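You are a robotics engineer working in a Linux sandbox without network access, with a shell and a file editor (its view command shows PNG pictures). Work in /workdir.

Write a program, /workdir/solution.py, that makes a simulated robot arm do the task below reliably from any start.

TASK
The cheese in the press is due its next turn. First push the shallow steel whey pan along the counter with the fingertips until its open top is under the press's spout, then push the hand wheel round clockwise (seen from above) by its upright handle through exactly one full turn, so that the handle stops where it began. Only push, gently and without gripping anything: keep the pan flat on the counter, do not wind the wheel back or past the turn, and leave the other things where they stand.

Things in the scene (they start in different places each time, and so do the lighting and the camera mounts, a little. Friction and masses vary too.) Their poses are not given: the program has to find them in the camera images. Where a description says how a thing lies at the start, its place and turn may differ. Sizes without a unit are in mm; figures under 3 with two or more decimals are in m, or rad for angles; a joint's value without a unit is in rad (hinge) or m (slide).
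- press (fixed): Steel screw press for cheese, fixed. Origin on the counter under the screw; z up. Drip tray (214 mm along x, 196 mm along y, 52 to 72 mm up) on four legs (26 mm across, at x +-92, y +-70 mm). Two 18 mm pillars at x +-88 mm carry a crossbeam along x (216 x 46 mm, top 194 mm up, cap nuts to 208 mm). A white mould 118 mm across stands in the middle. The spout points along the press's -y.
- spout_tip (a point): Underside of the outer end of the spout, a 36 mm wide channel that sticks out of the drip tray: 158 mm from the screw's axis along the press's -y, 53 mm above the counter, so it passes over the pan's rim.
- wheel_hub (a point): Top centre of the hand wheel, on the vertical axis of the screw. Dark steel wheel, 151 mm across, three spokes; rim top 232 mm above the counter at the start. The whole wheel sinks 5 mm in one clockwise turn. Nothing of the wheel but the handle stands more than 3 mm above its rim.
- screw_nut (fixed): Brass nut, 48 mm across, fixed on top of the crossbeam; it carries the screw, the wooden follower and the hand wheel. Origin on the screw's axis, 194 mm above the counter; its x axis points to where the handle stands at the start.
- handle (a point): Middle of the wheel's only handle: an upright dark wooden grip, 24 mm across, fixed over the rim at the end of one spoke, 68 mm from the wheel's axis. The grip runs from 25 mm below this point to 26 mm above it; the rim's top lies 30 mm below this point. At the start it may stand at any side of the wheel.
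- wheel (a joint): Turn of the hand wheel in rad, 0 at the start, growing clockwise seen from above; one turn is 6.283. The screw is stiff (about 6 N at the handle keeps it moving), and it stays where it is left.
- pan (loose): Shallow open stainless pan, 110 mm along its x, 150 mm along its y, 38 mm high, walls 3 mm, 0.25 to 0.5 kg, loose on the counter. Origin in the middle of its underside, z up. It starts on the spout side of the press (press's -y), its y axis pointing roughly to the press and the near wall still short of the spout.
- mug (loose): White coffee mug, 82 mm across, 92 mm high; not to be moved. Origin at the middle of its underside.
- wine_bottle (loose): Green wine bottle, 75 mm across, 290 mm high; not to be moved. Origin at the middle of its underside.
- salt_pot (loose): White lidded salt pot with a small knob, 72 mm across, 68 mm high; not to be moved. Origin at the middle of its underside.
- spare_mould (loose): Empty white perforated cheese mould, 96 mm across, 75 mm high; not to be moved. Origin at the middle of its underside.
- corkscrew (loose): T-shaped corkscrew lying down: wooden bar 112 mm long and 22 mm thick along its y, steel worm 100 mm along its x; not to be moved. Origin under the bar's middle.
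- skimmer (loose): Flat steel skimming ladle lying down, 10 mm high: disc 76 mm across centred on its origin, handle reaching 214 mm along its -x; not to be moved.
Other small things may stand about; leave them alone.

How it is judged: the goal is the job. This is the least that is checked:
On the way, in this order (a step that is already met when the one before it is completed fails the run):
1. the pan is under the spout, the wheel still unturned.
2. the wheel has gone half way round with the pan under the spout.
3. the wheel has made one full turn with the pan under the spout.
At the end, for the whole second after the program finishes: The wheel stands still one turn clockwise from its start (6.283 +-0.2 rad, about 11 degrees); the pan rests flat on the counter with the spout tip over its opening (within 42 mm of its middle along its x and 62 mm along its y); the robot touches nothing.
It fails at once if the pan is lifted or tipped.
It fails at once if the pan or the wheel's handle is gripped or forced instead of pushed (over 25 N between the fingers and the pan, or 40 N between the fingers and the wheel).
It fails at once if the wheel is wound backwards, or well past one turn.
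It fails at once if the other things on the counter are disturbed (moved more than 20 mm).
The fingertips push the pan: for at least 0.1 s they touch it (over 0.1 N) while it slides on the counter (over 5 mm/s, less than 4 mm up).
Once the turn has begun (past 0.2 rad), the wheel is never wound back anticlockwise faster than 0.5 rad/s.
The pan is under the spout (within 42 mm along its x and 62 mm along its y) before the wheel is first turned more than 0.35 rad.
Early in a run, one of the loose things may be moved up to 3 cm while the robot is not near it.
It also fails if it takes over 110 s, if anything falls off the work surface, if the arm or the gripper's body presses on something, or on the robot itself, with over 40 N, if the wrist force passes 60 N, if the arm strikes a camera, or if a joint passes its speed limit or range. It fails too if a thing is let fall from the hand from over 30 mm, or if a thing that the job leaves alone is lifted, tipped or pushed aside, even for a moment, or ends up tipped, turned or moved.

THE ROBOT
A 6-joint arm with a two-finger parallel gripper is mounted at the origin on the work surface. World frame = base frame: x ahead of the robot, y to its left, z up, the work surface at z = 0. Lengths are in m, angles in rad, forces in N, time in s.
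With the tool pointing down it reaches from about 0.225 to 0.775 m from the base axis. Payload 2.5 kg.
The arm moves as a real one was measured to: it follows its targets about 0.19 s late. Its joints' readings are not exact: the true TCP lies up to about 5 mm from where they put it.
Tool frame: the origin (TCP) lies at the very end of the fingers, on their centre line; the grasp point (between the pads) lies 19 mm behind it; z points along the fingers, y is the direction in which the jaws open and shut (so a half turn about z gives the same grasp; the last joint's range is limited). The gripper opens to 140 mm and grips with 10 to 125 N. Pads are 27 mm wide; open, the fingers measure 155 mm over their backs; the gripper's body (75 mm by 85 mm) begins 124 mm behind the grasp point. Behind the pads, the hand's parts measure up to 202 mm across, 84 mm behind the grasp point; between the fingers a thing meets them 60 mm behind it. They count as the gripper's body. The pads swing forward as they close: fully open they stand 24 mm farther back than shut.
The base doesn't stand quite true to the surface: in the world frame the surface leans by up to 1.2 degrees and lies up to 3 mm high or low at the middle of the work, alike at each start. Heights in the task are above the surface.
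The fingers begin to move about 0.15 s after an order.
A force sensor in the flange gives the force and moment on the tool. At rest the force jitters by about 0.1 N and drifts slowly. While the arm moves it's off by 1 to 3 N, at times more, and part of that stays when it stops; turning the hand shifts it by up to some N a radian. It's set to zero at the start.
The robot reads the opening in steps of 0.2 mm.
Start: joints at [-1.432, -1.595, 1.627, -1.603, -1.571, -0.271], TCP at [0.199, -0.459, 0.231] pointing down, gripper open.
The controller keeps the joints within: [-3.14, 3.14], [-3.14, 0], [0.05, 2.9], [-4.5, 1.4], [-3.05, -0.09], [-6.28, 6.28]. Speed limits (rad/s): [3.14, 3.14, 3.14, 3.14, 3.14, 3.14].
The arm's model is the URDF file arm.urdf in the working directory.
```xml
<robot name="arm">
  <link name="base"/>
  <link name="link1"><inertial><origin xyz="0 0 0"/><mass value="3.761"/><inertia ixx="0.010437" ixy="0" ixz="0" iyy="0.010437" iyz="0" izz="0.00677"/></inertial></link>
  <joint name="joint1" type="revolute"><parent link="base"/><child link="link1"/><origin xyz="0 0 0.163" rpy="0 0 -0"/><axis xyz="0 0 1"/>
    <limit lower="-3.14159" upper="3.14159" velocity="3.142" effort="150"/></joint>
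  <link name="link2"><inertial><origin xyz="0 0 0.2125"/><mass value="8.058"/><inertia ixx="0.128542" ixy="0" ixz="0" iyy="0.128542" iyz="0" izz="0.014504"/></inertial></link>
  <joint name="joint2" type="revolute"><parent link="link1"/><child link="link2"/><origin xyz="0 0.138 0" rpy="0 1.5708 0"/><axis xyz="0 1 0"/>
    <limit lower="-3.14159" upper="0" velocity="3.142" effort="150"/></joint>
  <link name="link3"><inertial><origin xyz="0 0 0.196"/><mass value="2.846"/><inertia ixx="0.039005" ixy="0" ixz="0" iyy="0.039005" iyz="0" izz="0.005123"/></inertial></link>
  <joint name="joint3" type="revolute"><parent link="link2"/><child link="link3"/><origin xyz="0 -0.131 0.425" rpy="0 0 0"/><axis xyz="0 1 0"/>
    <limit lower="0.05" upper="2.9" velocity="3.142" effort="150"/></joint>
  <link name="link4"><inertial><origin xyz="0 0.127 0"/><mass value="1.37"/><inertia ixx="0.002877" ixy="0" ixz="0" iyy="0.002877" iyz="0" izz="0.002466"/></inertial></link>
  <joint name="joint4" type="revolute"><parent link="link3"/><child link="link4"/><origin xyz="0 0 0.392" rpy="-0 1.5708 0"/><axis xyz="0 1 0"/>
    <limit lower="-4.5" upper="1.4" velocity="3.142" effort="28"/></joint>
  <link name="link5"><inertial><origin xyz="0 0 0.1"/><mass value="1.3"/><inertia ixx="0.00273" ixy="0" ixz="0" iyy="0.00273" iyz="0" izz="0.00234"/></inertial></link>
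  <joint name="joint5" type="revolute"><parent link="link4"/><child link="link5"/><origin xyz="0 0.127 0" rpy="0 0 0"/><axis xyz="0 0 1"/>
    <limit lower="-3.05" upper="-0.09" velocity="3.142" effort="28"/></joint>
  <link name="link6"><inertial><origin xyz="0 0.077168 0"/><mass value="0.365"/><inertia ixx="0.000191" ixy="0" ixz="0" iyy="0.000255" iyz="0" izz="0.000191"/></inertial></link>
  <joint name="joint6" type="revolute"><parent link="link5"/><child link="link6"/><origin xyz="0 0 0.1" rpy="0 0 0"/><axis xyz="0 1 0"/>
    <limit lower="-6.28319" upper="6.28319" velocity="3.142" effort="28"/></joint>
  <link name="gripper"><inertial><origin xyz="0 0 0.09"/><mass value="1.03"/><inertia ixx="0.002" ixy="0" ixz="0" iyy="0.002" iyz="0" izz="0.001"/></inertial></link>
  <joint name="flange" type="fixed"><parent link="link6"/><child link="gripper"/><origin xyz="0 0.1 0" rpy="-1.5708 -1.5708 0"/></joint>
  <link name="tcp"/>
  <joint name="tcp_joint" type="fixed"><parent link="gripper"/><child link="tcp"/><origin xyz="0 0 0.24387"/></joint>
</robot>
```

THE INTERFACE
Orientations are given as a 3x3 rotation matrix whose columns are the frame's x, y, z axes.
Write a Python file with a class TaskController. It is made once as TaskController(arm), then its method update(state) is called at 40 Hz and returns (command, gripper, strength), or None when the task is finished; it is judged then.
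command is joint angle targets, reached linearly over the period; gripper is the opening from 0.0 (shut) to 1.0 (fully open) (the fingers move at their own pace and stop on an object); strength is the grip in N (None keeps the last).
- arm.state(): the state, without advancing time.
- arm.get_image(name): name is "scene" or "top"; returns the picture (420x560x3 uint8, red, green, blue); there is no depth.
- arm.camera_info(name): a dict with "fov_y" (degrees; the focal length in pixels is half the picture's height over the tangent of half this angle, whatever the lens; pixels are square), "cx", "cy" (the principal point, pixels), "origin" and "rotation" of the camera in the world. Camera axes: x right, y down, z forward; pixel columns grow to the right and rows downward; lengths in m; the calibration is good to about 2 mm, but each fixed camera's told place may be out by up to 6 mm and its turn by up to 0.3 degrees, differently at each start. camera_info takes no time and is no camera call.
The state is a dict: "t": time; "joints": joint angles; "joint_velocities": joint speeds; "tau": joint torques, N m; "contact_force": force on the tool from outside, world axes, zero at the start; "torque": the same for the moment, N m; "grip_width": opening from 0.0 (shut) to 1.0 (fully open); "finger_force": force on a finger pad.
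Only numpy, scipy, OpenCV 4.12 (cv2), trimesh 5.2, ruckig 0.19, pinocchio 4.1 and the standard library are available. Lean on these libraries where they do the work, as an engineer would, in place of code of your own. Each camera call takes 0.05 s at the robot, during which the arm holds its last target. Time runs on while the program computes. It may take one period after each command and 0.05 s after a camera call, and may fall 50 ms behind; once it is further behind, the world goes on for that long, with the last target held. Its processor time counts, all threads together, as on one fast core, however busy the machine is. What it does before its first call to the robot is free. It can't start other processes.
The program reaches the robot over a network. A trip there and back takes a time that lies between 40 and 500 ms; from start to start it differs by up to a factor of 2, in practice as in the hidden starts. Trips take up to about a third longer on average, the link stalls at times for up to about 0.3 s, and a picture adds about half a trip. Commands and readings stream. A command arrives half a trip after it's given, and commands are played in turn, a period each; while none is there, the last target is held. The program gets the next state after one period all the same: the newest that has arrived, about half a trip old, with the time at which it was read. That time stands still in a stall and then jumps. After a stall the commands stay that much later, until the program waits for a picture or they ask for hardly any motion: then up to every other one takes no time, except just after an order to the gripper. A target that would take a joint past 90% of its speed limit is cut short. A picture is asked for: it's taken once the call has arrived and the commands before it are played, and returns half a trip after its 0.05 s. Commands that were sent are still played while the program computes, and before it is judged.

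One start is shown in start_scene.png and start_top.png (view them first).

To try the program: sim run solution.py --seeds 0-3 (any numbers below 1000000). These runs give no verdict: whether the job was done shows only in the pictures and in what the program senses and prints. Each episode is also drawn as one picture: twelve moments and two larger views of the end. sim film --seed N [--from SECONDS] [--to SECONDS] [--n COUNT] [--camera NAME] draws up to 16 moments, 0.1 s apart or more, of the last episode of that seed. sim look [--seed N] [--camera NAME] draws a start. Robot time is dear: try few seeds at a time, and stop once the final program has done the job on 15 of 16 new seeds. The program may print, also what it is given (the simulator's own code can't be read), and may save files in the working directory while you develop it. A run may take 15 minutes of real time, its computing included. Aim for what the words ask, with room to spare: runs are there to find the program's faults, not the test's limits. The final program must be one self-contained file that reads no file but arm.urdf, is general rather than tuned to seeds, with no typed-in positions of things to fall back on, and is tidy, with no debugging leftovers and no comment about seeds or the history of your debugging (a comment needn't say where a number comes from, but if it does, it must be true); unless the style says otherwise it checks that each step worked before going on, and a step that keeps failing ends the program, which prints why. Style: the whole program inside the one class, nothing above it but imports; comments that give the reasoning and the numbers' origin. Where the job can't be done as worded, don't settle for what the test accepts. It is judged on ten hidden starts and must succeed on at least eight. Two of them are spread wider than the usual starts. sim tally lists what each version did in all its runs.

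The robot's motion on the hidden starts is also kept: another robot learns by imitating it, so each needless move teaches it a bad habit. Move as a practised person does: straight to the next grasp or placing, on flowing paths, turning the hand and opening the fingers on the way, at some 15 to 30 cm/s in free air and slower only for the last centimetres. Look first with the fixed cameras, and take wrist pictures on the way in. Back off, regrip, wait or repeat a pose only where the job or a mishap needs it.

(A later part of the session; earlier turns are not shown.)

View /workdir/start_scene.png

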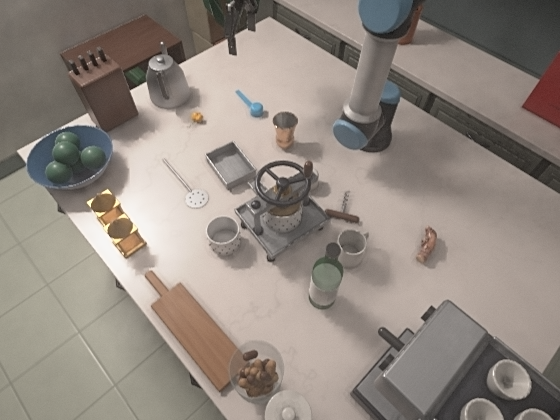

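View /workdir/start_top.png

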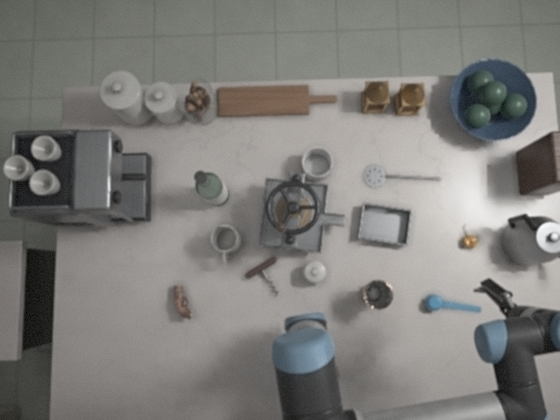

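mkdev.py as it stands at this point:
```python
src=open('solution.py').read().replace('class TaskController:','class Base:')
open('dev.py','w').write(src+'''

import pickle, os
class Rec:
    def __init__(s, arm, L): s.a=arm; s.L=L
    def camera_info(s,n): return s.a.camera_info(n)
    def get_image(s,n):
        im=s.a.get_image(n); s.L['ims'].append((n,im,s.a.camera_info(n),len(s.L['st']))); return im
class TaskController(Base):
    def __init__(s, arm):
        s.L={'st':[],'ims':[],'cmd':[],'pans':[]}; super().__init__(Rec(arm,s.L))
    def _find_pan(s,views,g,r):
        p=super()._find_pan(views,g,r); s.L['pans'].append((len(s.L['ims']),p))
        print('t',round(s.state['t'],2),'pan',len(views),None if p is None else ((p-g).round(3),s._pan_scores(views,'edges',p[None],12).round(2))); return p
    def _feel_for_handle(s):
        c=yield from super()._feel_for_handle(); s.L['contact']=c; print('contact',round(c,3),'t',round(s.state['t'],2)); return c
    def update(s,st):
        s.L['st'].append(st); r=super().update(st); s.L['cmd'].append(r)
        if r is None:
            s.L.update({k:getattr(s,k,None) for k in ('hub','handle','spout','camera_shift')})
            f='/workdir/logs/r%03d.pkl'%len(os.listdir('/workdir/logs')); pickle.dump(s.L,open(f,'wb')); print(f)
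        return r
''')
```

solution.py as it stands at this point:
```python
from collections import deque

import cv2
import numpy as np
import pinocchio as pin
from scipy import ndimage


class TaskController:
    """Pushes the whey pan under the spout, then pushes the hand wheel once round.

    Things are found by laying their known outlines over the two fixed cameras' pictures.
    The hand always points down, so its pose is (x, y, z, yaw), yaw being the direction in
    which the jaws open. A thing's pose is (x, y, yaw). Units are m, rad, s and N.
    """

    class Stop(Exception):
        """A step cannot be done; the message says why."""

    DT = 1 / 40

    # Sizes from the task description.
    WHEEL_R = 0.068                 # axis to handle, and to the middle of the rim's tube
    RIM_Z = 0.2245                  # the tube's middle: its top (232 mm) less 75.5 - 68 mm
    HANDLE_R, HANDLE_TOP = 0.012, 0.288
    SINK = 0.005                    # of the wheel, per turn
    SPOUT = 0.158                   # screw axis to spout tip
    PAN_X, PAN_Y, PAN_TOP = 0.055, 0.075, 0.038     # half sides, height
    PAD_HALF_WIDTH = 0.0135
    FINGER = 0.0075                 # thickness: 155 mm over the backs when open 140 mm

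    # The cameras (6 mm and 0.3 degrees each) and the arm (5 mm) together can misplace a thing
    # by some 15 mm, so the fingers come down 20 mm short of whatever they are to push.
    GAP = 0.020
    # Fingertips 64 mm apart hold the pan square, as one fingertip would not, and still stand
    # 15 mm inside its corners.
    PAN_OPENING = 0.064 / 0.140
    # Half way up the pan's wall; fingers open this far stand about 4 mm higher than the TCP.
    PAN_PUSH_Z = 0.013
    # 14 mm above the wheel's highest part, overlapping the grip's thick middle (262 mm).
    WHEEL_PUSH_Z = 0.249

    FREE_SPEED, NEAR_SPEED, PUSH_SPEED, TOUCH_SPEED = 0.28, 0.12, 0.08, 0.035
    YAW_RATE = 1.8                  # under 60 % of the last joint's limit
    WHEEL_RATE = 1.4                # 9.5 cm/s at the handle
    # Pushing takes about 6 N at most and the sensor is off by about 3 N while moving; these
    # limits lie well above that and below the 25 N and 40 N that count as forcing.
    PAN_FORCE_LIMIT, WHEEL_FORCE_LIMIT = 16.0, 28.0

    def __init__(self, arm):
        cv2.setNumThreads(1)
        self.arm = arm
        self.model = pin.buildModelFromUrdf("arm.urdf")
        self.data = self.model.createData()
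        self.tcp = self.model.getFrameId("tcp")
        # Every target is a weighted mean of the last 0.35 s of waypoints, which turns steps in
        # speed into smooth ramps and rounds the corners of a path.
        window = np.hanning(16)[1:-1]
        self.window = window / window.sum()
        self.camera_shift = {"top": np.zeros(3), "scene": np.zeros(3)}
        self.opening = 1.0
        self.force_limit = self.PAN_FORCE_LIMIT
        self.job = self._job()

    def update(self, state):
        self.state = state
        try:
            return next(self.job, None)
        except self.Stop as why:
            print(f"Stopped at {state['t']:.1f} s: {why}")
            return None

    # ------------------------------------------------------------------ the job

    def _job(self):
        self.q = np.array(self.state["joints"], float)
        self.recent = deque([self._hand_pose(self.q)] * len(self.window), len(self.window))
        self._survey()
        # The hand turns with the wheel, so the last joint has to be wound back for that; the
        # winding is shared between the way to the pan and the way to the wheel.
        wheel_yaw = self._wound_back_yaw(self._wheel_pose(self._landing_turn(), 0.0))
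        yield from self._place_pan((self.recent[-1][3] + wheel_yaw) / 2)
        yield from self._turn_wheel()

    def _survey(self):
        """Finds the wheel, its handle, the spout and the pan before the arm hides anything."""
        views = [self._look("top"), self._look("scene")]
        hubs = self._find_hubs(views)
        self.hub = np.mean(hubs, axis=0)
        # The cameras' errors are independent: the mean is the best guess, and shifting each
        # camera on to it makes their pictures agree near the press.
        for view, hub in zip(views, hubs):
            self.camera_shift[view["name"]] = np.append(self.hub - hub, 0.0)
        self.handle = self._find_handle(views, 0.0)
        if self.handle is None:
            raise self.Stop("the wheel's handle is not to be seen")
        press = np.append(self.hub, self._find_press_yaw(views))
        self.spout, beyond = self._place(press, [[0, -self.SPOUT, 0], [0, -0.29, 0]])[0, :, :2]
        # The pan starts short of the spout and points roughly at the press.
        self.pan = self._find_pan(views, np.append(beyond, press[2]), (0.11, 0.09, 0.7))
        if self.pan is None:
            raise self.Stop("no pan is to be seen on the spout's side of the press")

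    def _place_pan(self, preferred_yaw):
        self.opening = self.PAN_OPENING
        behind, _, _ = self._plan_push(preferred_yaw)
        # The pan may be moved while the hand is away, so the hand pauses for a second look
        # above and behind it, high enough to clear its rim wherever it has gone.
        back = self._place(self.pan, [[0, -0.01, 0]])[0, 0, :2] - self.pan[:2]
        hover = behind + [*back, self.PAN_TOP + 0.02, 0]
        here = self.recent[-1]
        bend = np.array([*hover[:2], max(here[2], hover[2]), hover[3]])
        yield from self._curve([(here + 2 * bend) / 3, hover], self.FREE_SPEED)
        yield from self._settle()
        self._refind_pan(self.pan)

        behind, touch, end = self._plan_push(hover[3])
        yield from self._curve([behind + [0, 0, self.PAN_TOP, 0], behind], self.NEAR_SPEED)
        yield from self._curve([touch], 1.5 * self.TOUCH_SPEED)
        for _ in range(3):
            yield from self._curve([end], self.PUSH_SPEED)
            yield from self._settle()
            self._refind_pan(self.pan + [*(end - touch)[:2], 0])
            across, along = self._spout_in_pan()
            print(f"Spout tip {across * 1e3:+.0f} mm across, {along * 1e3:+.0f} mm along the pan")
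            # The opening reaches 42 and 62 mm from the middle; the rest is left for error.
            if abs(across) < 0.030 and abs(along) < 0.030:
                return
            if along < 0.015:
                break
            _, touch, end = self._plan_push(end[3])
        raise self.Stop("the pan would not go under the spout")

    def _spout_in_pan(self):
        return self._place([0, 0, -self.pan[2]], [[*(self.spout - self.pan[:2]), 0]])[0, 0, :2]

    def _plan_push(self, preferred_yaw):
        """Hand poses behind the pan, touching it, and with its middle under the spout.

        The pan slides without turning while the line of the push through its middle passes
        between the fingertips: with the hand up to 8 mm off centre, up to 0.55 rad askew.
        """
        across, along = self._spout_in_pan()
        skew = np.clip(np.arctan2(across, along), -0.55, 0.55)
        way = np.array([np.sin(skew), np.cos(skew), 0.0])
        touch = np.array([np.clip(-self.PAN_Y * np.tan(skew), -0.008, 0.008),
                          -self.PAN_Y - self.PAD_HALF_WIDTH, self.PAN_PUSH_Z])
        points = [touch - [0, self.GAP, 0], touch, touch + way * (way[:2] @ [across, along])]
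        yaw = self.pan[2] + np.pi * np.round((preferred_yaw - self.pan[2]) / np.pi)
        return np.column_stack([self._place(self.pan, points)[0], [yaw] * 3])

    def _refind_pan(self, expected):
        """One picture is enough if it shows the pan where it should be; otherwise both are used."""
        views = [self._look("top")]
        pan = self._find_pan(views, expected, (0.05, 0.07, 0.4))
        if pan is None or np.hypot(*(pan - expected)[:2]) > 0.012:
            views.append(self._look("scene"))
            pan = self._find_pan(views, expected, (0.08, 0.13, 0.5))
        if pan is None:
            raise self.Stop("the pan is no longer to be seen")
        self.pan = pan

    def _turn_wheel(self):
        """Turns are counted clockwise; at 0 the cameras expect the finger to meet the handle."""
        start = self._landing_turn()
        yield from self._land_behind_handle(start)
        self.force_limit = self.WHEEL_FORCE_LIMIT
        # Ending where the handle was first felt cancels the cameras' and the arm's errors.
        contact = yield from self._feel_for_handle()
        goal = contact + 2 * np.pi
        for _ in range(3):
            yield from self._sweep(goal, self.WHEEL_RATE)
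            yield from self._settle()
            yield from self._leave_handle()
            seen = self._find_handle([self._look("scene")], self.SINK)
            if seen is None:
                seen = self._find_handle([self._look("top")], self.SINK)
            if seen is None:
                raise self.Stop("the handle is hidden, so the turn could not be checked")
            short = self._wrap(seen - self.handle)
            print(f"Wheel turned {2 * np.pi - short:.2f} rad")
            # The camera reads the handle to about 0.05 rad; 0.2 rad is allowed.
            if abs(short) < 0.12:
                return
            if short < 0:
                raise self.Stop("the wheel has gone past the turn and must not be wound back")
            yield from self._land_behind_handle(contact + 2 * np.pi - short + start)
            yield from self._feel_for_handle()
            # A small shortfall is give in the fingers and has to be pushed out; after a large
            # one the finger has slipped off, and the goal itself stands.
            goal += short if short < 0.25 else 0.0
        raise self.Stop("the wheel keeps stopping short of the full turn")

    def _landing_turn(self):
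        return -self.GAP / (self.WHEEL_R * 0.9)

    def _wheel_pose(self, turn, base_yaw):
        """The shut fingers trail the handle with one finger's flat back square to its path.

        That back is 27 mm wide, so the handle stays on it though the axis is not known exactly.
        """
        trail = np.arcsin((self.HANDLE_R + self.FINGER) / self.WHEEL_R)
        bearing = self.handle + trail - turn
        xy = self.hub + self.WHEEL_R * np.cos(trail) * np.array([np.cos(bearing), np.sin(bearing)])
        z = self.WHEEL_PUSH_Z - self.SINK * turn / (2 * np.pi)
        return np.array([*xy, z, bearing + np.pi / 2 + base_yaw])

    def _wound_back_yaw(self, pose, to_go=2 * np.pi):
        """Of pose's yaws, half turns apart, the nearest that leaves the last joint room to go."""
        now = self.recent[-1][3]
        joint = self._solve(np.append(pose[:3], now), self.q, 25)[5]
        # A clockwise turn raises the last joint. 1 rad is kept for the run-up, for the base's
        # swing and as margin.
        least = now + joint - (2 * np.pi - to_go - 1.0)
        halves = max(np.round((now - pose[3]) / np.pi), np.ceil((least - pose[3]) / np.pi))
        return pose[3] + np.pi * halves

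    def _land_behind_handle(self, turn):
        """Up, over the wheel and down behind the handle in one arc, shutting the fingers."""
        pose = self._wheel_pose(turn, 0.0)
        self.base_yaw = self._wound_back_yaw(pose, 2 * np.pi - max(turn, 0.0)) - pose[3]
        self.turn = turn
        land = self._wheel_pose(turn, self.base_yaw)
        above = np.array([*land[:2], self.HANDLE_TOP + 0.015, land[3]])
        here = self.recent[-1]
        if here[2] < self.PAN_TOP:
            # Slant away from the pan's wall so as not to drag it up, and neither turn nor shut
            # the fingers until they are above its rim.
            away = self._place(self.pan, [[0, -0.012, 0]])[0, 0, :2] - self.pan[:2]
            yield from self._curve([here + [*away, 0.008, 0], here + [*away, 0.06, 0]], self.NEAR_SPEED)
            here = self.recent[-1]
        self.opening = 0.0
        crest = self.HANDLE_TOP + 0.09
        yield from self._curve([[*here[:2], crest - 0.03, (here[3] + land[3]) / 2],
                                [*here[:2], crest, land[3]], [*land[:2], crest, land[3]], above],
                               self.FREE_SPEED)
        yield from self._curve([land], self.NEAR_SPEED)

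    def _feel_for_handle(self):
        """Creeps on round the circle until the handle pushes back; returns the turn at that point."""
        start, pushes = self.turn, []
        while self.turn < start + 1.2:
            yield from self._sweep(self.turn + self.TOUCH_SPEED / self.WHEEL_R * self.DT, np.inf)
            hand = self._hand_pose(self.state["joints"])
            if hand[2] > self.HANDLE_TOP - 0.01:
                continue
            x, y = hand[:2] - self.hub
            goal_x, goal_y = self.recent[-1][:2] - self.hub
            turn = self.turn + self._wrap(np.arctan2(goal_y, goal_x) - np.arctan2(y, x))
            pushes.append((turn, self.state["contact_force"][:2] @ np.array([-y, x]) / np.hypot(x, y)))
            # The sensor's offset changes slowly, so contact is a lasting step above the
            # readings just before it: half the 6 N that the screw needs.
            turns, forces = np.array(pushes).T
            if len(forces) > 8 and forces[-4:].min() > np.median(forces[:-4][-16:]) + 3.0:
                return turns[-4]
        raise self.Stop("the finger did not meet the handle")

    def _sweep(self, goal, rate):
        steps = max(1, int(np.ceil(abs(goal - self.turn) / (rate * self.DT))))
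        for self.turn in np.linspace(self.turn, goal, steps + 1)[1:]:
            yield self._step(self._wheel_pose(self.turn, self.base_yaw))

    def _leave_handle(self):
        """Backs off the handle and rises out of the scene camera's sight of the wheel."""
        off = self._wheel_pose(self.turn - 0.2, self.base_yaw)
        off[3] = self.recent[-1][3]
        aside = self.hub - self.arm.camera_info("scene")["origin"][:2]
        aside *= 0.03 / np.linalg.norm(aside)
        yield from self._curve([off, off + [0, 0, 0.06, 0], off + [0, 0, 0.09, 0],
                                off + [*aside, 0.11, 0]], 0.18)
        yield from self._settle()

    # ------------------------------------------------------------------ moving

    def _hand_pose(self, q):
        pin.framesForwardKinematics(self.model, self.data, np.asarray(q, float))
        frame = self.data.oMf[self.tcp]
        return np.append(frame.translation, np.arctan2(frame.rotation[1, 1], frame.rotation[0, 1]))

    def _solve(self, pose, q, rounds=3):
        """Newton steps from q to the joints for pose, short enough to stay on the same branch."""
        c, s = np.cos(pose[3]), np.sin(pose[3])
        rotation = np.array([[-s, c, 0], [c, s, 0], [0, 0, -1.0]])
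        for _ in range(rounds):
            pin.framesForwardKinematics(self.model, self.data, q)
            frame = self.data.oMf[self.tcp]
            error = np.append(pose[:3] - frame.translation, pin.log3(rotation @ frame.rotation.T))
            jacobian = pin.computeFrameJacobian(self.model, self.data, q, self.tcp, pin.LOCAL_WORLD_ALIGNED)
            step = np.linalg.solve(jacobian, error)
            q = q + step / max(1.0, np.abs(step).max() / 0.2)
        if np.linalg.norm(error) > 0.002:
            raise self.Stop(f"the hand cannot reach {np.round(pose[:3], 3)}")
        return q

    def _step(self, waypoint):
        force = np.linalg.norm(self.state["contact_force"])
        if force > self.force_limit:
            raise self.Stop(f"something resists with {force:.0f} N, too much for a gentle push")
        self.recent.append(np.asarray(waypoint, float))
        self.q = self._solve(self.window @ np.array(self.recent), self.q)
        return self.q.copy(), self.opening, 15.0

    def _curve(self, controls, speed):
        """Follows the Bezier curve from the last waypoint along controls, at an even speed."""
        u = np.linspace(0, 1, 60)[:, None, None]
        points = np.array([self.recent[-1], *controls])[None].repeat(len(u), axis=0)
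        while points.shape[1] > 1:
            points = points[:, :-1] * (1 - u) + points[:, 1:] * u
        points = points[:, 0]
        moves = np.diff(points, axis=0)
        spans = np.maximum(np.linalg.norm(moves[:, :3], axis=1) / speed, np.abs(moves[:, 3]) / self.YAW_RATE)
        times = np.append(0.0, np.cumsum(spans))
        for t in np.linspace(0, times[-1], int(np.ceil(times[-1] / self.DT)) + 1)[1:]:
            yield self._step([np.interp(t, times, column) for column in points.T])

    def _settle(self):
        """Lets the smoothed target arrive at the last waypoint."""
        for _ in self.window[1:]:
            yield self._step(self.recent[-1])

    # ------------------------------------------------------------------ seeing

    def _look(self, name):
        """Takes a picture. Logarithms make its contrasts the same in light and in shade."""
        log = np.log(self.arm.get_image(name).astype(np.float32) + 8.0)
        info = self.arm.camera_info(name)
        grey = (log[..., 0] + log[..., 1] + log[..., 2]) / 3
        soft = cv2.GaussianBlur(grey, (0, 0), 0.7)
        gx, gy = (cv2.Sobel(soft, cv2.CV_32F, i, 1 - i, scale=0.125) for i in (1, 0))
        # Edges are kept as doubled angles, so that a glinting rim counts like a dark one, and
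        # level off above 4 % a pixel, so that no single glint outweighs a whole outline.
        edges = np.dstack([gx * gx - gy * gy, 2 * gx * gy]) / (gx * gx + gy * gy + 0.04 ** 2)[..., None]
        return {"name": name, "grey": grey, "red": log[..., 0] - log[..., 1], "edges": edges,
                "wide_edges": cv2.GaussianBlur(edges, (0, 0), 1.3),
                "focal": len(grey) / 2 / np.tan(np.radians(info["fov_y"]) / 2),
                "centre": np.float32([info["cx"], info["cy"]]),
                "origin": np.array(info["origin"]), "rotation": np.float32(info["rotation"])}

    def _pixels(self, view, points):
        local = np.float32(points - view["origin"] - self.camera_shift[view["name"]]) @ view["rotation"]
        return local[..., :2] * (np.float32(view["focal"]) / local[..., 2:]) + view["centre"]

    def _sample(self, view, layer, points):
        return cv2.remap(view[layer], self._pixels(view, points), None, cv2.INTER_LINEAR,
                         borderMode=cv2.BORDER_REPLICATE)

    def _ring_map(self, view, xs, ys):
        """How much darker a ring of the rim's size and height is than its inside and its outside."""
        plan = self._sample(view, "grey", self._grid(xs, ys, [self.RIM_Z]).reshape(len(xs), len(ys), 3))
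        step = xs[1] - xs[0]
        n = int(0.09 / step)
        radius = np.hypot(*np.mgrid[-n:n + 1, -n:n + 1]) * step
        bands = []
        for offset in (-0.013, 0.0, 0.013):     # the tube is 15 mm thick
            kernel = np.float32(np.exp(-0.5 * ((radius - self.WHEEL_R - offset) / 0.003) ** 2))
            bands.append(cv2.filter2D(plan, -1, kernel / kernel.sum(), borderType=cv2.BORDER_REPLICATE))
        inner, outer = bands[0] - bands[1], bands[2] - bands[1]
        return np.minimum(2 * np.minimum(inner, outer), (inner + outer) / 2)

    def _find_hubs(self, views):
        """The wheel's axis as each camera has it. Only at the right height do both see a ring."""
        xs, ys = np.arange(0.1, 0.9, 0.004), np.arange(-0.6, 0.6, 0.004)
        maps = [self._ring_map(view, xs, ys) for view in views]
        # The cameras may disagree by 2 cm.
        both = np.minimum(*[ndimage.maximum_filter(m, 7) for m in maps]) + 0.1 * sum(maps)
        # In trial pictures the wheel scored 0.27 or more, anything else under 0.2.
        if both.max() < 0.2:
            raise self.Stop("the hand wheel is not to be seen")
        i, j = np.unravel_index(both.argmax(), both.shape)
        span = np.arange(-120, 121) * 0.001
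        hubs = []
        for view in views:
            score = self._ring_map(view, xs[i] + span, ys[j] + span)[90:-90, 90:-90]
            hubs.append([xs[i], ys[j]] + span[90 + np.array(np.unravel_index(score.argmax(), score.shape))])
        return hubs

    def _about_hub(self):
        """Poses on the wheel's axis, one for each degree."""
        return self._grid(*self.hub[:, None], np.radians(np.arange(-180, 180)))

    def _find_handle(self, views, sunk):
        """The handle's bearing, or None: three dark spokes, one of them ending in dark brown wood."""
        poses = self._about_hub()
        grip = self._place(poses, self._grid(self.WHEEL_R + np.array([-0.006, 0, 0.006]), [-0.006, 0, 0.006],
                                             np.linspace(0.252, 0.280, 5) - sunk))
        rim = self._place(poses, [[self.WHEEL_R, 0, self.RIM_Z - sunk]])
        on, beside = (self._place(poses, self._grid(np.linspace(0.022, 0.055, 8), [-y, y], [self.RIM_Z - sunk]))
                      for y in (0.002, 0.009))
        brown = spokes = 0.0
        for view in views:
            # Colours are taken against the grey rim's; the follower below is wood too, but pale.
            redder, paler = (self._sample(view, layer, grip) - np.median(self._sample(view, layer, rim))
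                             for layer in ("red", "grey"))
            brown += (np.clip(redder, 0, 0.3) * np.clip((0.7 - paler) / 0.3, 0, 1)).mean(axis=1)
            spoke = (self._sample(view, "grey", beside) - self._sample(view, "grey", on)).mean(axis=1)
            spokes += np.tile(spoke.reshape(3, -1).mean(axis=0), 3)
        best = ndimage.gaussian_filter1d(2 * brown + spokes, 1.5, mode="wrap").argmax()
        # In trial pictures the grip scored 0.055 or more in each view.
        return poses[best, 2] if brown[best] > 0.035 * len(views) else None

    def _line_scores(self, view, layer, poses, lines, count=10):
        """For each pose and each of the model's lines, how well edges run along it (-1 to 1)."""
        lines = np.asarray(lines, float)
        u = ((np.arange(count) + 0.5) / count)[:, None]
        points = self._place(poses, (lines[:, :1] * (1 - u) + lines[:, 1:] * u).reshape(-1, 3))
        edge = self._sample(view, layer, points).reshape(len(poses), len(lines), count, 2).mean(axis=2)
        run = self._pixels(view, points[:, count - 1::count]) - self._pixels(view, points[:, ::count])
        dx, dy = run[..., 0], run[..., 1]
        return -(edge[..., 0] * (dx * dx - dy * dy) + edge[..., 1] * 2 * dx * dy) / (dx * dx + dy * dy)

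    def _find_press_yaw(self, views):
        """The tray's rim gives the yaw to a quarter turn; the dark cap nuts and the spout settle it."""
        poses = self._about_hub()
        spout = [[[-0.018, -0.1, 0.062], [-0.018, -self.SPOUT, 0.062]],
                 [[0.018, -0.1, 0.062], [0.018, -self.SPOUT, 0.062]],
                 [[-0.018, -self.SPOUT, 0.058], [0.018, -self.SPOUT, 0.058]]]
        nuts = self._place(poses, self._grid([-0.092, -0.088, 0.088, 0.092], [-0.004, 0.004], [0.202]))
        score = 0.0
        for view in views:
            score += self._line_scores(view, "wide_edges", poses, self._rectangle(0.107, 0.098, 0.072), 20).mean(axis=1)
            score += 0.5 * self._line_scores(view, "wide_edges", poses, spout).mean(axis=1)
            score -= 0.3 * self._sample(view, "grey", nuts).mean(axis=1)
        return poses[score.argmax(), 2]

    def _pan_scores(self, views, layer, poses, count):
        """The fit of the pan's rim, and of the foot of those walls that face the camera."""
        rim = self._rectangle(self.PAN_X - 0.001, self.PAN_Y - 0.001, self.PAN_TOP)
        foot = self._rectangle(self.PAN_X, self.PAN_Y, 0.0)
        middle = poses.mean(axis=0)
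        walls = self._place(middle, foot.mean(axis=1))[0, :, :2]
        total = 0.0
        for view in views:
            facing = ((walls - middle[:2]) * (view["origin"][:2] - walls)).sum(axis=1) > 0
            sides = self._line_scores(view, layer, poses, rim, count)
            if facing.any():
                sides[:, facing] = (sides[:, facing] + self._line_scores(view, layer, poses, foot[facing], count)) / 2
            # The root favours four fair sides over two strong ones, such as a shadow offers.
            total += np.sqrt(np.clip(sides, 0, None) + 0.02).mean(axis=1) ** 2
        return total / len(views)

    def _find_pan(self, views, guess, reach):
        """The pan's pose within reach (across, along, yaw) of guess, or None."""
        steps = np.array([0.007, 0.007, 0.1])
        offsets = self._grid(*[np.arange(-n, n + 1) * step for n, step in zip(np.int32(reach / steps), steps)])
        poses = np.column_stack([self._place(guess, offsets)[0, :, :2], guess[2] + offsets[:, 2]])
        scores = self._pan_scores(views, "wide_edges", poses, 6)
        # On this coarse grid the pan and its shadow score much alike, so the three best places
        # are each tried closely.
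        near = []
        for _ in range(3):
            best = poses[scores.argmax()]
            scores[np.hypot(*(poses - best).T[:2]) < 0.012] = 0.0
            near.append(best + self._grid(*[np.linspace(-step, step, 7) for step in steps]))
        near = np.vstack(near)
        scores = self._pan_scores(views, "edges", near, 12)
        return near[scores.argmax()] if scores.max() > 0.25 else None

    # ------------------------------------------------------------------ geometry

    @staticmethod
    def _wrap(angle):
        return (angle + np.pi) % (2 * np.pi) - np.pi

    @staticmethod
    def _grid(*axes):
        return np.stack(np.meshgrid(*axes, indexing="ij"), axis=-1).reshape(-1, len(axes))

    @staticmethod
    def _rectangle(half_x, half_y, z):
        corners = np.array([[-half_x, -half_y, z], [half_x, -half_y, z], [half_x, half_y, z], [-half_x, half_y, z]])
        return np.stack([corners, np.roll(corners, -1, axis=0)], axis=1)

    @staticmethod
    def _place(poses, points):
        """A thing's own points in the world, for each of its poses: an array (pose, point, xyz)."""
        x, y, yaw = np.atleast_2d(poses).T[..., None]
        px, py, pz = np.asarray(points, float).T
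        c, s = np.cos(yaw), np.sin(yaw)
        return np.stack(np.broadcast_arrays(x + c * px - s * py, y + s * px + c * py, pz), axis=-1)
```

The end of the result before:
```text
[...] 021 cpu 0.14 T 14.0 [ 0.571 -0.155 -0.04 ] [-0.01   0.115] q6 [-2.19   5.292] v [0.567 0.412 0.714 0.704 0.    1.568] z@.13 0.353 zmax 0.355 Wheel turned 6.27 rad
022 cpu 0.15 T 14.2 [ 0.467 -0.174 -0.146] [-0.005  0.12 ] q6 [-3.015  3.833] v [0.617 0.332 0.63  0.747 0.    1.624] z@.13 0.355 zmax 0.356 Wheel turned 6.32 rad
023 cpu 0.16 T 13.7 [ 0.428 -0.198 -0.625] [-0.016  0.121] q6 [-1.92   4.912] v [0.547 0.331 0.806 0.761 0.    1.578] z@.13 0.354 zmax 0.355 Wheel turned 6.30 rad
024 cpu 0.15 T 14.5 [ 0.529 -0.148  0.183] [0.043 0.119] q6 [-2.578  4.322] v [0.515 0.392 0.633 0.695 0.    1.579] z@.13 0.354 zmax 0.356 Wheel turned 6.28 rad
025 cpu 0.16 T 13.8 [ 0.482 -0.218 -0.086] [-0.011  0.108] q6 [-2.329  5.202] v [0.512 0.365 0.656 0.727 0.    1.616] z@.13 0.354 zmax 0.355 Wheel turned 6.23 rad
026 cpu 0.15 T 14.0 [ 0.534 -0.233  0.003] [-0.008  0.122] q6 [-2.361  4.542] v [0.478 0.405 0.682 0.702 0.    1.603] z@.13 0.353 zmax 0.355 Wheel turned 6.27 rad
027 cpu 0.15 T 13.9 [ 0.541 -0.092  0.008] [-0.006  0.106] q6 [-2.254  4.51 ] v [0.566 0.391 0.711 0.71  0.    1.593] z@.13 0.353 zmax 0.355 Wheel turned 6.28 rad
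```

```bash
cd /workdir; python mkdev.py; time sim run dev.py --seeds 0-1; python -c "import matplotlib" 
```

```text
seed 0: ran (4.33 s, 0.12 s of it while the program computed)
  peaks (forces smoothed over 0.04 s; joint_speed as a share of its limit): {'wrist_N': 1.31, 'joint_speed': 0.42}
  printed:
    t 0.0 pan 2 (array([ 0.009,  0.026, -0.267]), array([0.52], dtype=float32))
    t 2.39 pan 1 (array([ 0.   , -0.002, -0.033]), array([0.62], dtype=float32))
    Stopped at 2.8 s: something resists with 16 N, too much for a gentle push
    /workdir/logs/r000.pkl
seed 1: ran (17.6 s, 0.25 s of it while the program computed)
  peaks (forces smoothed over 0.04 s; joint_speed as a share of its limit): {'wrist_N': 17.79, 'joint_speed': 0.5}
  printed:
    t 0.0 pan 2 (array([-0.002,  0.002,  0.   ]), array([0.72], dtype=float32))
    t 2.52 pan 1 (array([-0.002,  0.   ,  0.033]), array([0.78], dtype=float32))
    t 5.64 pan 1 (array([ 0.026, -0.001, -0.267]), array([0.35], dtype=float32))
    t 5.64 pan 2 (array([0.002, 0.012, 0.   ]), array([0.29], dtype=float32))
    Spout tip -2 mm across, -12 mm along the pan
    contact 0.053 t 10.3
    Wheel turned 6.23 rad
    /workdir/logs/r001.pkl
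seed 0 drawn, picture: /workdir/pics/film_32_0.png
seed 1 drawn, picture: /workdir/pics/film_32_1.png
2 run

real	0m26.900s
user	0m0.026s
sys	0m0.012s
Traceback (most recent call last):
  File "<string>", line 1, in <module>
    import matplotlib
ModuleNotFoundError: No module named 'matplotlib'
```

```bash
cd /workdir; cat > plot.py <<'E'
import pickle,sys,cv2,numpy as np
from solution import TaskController as T
c=T(None); rows=[]
for f in sys.argv[1:]:
    L=pickle.load(open(f'logs/r{int(f):03d}.pkl','rb')); S=L['st']
    t=np.array([s['t'] for s in S]); F=np.array([s['contact_force'] for s in S]); M=np.array([s['torque'] for s in S]); P=np.array([c._hand_pose(s['joints']) for s in S])
    r=P[:,:2]-L['hub']; r/=np.linalg.norm(r,axis=1)[:,None]; tg=np.c_[-r[:,1],r[:,0]]
    im=np.full((400,1600,3),255,np.uint8)
    for y in range(-20,21,5): cv2.line(im,(0,200-y*9),(1600,200-y*9),(210,)*3 if y else (0,0,0)); cv2.putText(im,str(y),(0,200-y*9),0,.4,(0,0,0))
    for x in range(23): cv2.line(im,(x*70,0),(x*70,400),(230,)*3); cv2.putText(im,str(x),(x*70,395),0,.4,(0,0,0))
    for y,col in (((F[:,:2]*tg).sum(1),(0,0,255)),((F[:,:2]*r).sum(1),(0,160,0)),(F[:,2],(255,0,0)),(M[:,2]*100,(200,0,200)),(P[:,2]*50,(90,90,90))):
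        cv2.polylines(im,[np.int32(np.c_[t*70,200-y*9])],False,col,1,cv2.LINE_AA)
    cv2.putText(im,f+' red Ft, green Fr, blue Fz, magenta Mz*100, grey z*50',(40,15),0,.5,(0,0,0)); rows.append(im)
cv2.imwrite('pics/plot.png',np.vstack(rows))
E
cat > ims.py <<'E'
import pickle,sys,cv2,numpy as np
from solution import TaskController as T
c=T(None); rows=[]
for f in sys.argv[1:]:
    L=pickle.load(open(f'logs/r{int(f):03d}.pkl','rb')); c.camera_shift=L['camera_shift']; row=[]; pans=dict(L['pans'])
    for k,(n,im,info,_) in enumerate(L['ims']):
        if k<2: continue
        class A: get_image=lambda n:im; camera_info=lambda n:info
        c.arm=A; v=c._look(n)
        c0=c._pixels(v,np.r_[L['spout'],.1] if k<len(L['ims'])-1 else np.r_[L['hub'],.22]).astype(int)-[75,60]
        z=cv2.resize(im[c0[1]:c0[1]+120,c0[0]:c0[0]+150],None,fx=2.5,fy=2.5,interpolation=cv2.INTER_CUBIC)
        p=pans.get(k+1)
        if p is not None:
            for q in (c._pixels(v,c._place(p,c._rectangle(.055,.075,.038)[:,0]))[0]-c0+.5)*2.5-.5: cv2.circle(z,tuple(int(x) for x in q),2,(0,255,0),-1)
        row.append(z)
    rows.append(np.hstack((row+[z*0]*5)[:5]))
cv2.imwrite('pics/ims.png',np.vstack(rows)[...,::-1])
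E
python plot.py 0 1; python ims.py 0 1
```

View /workdir/pics/plot.png

View /workdir/pics/ims.png

View /workdir/pics/film_32_1.png

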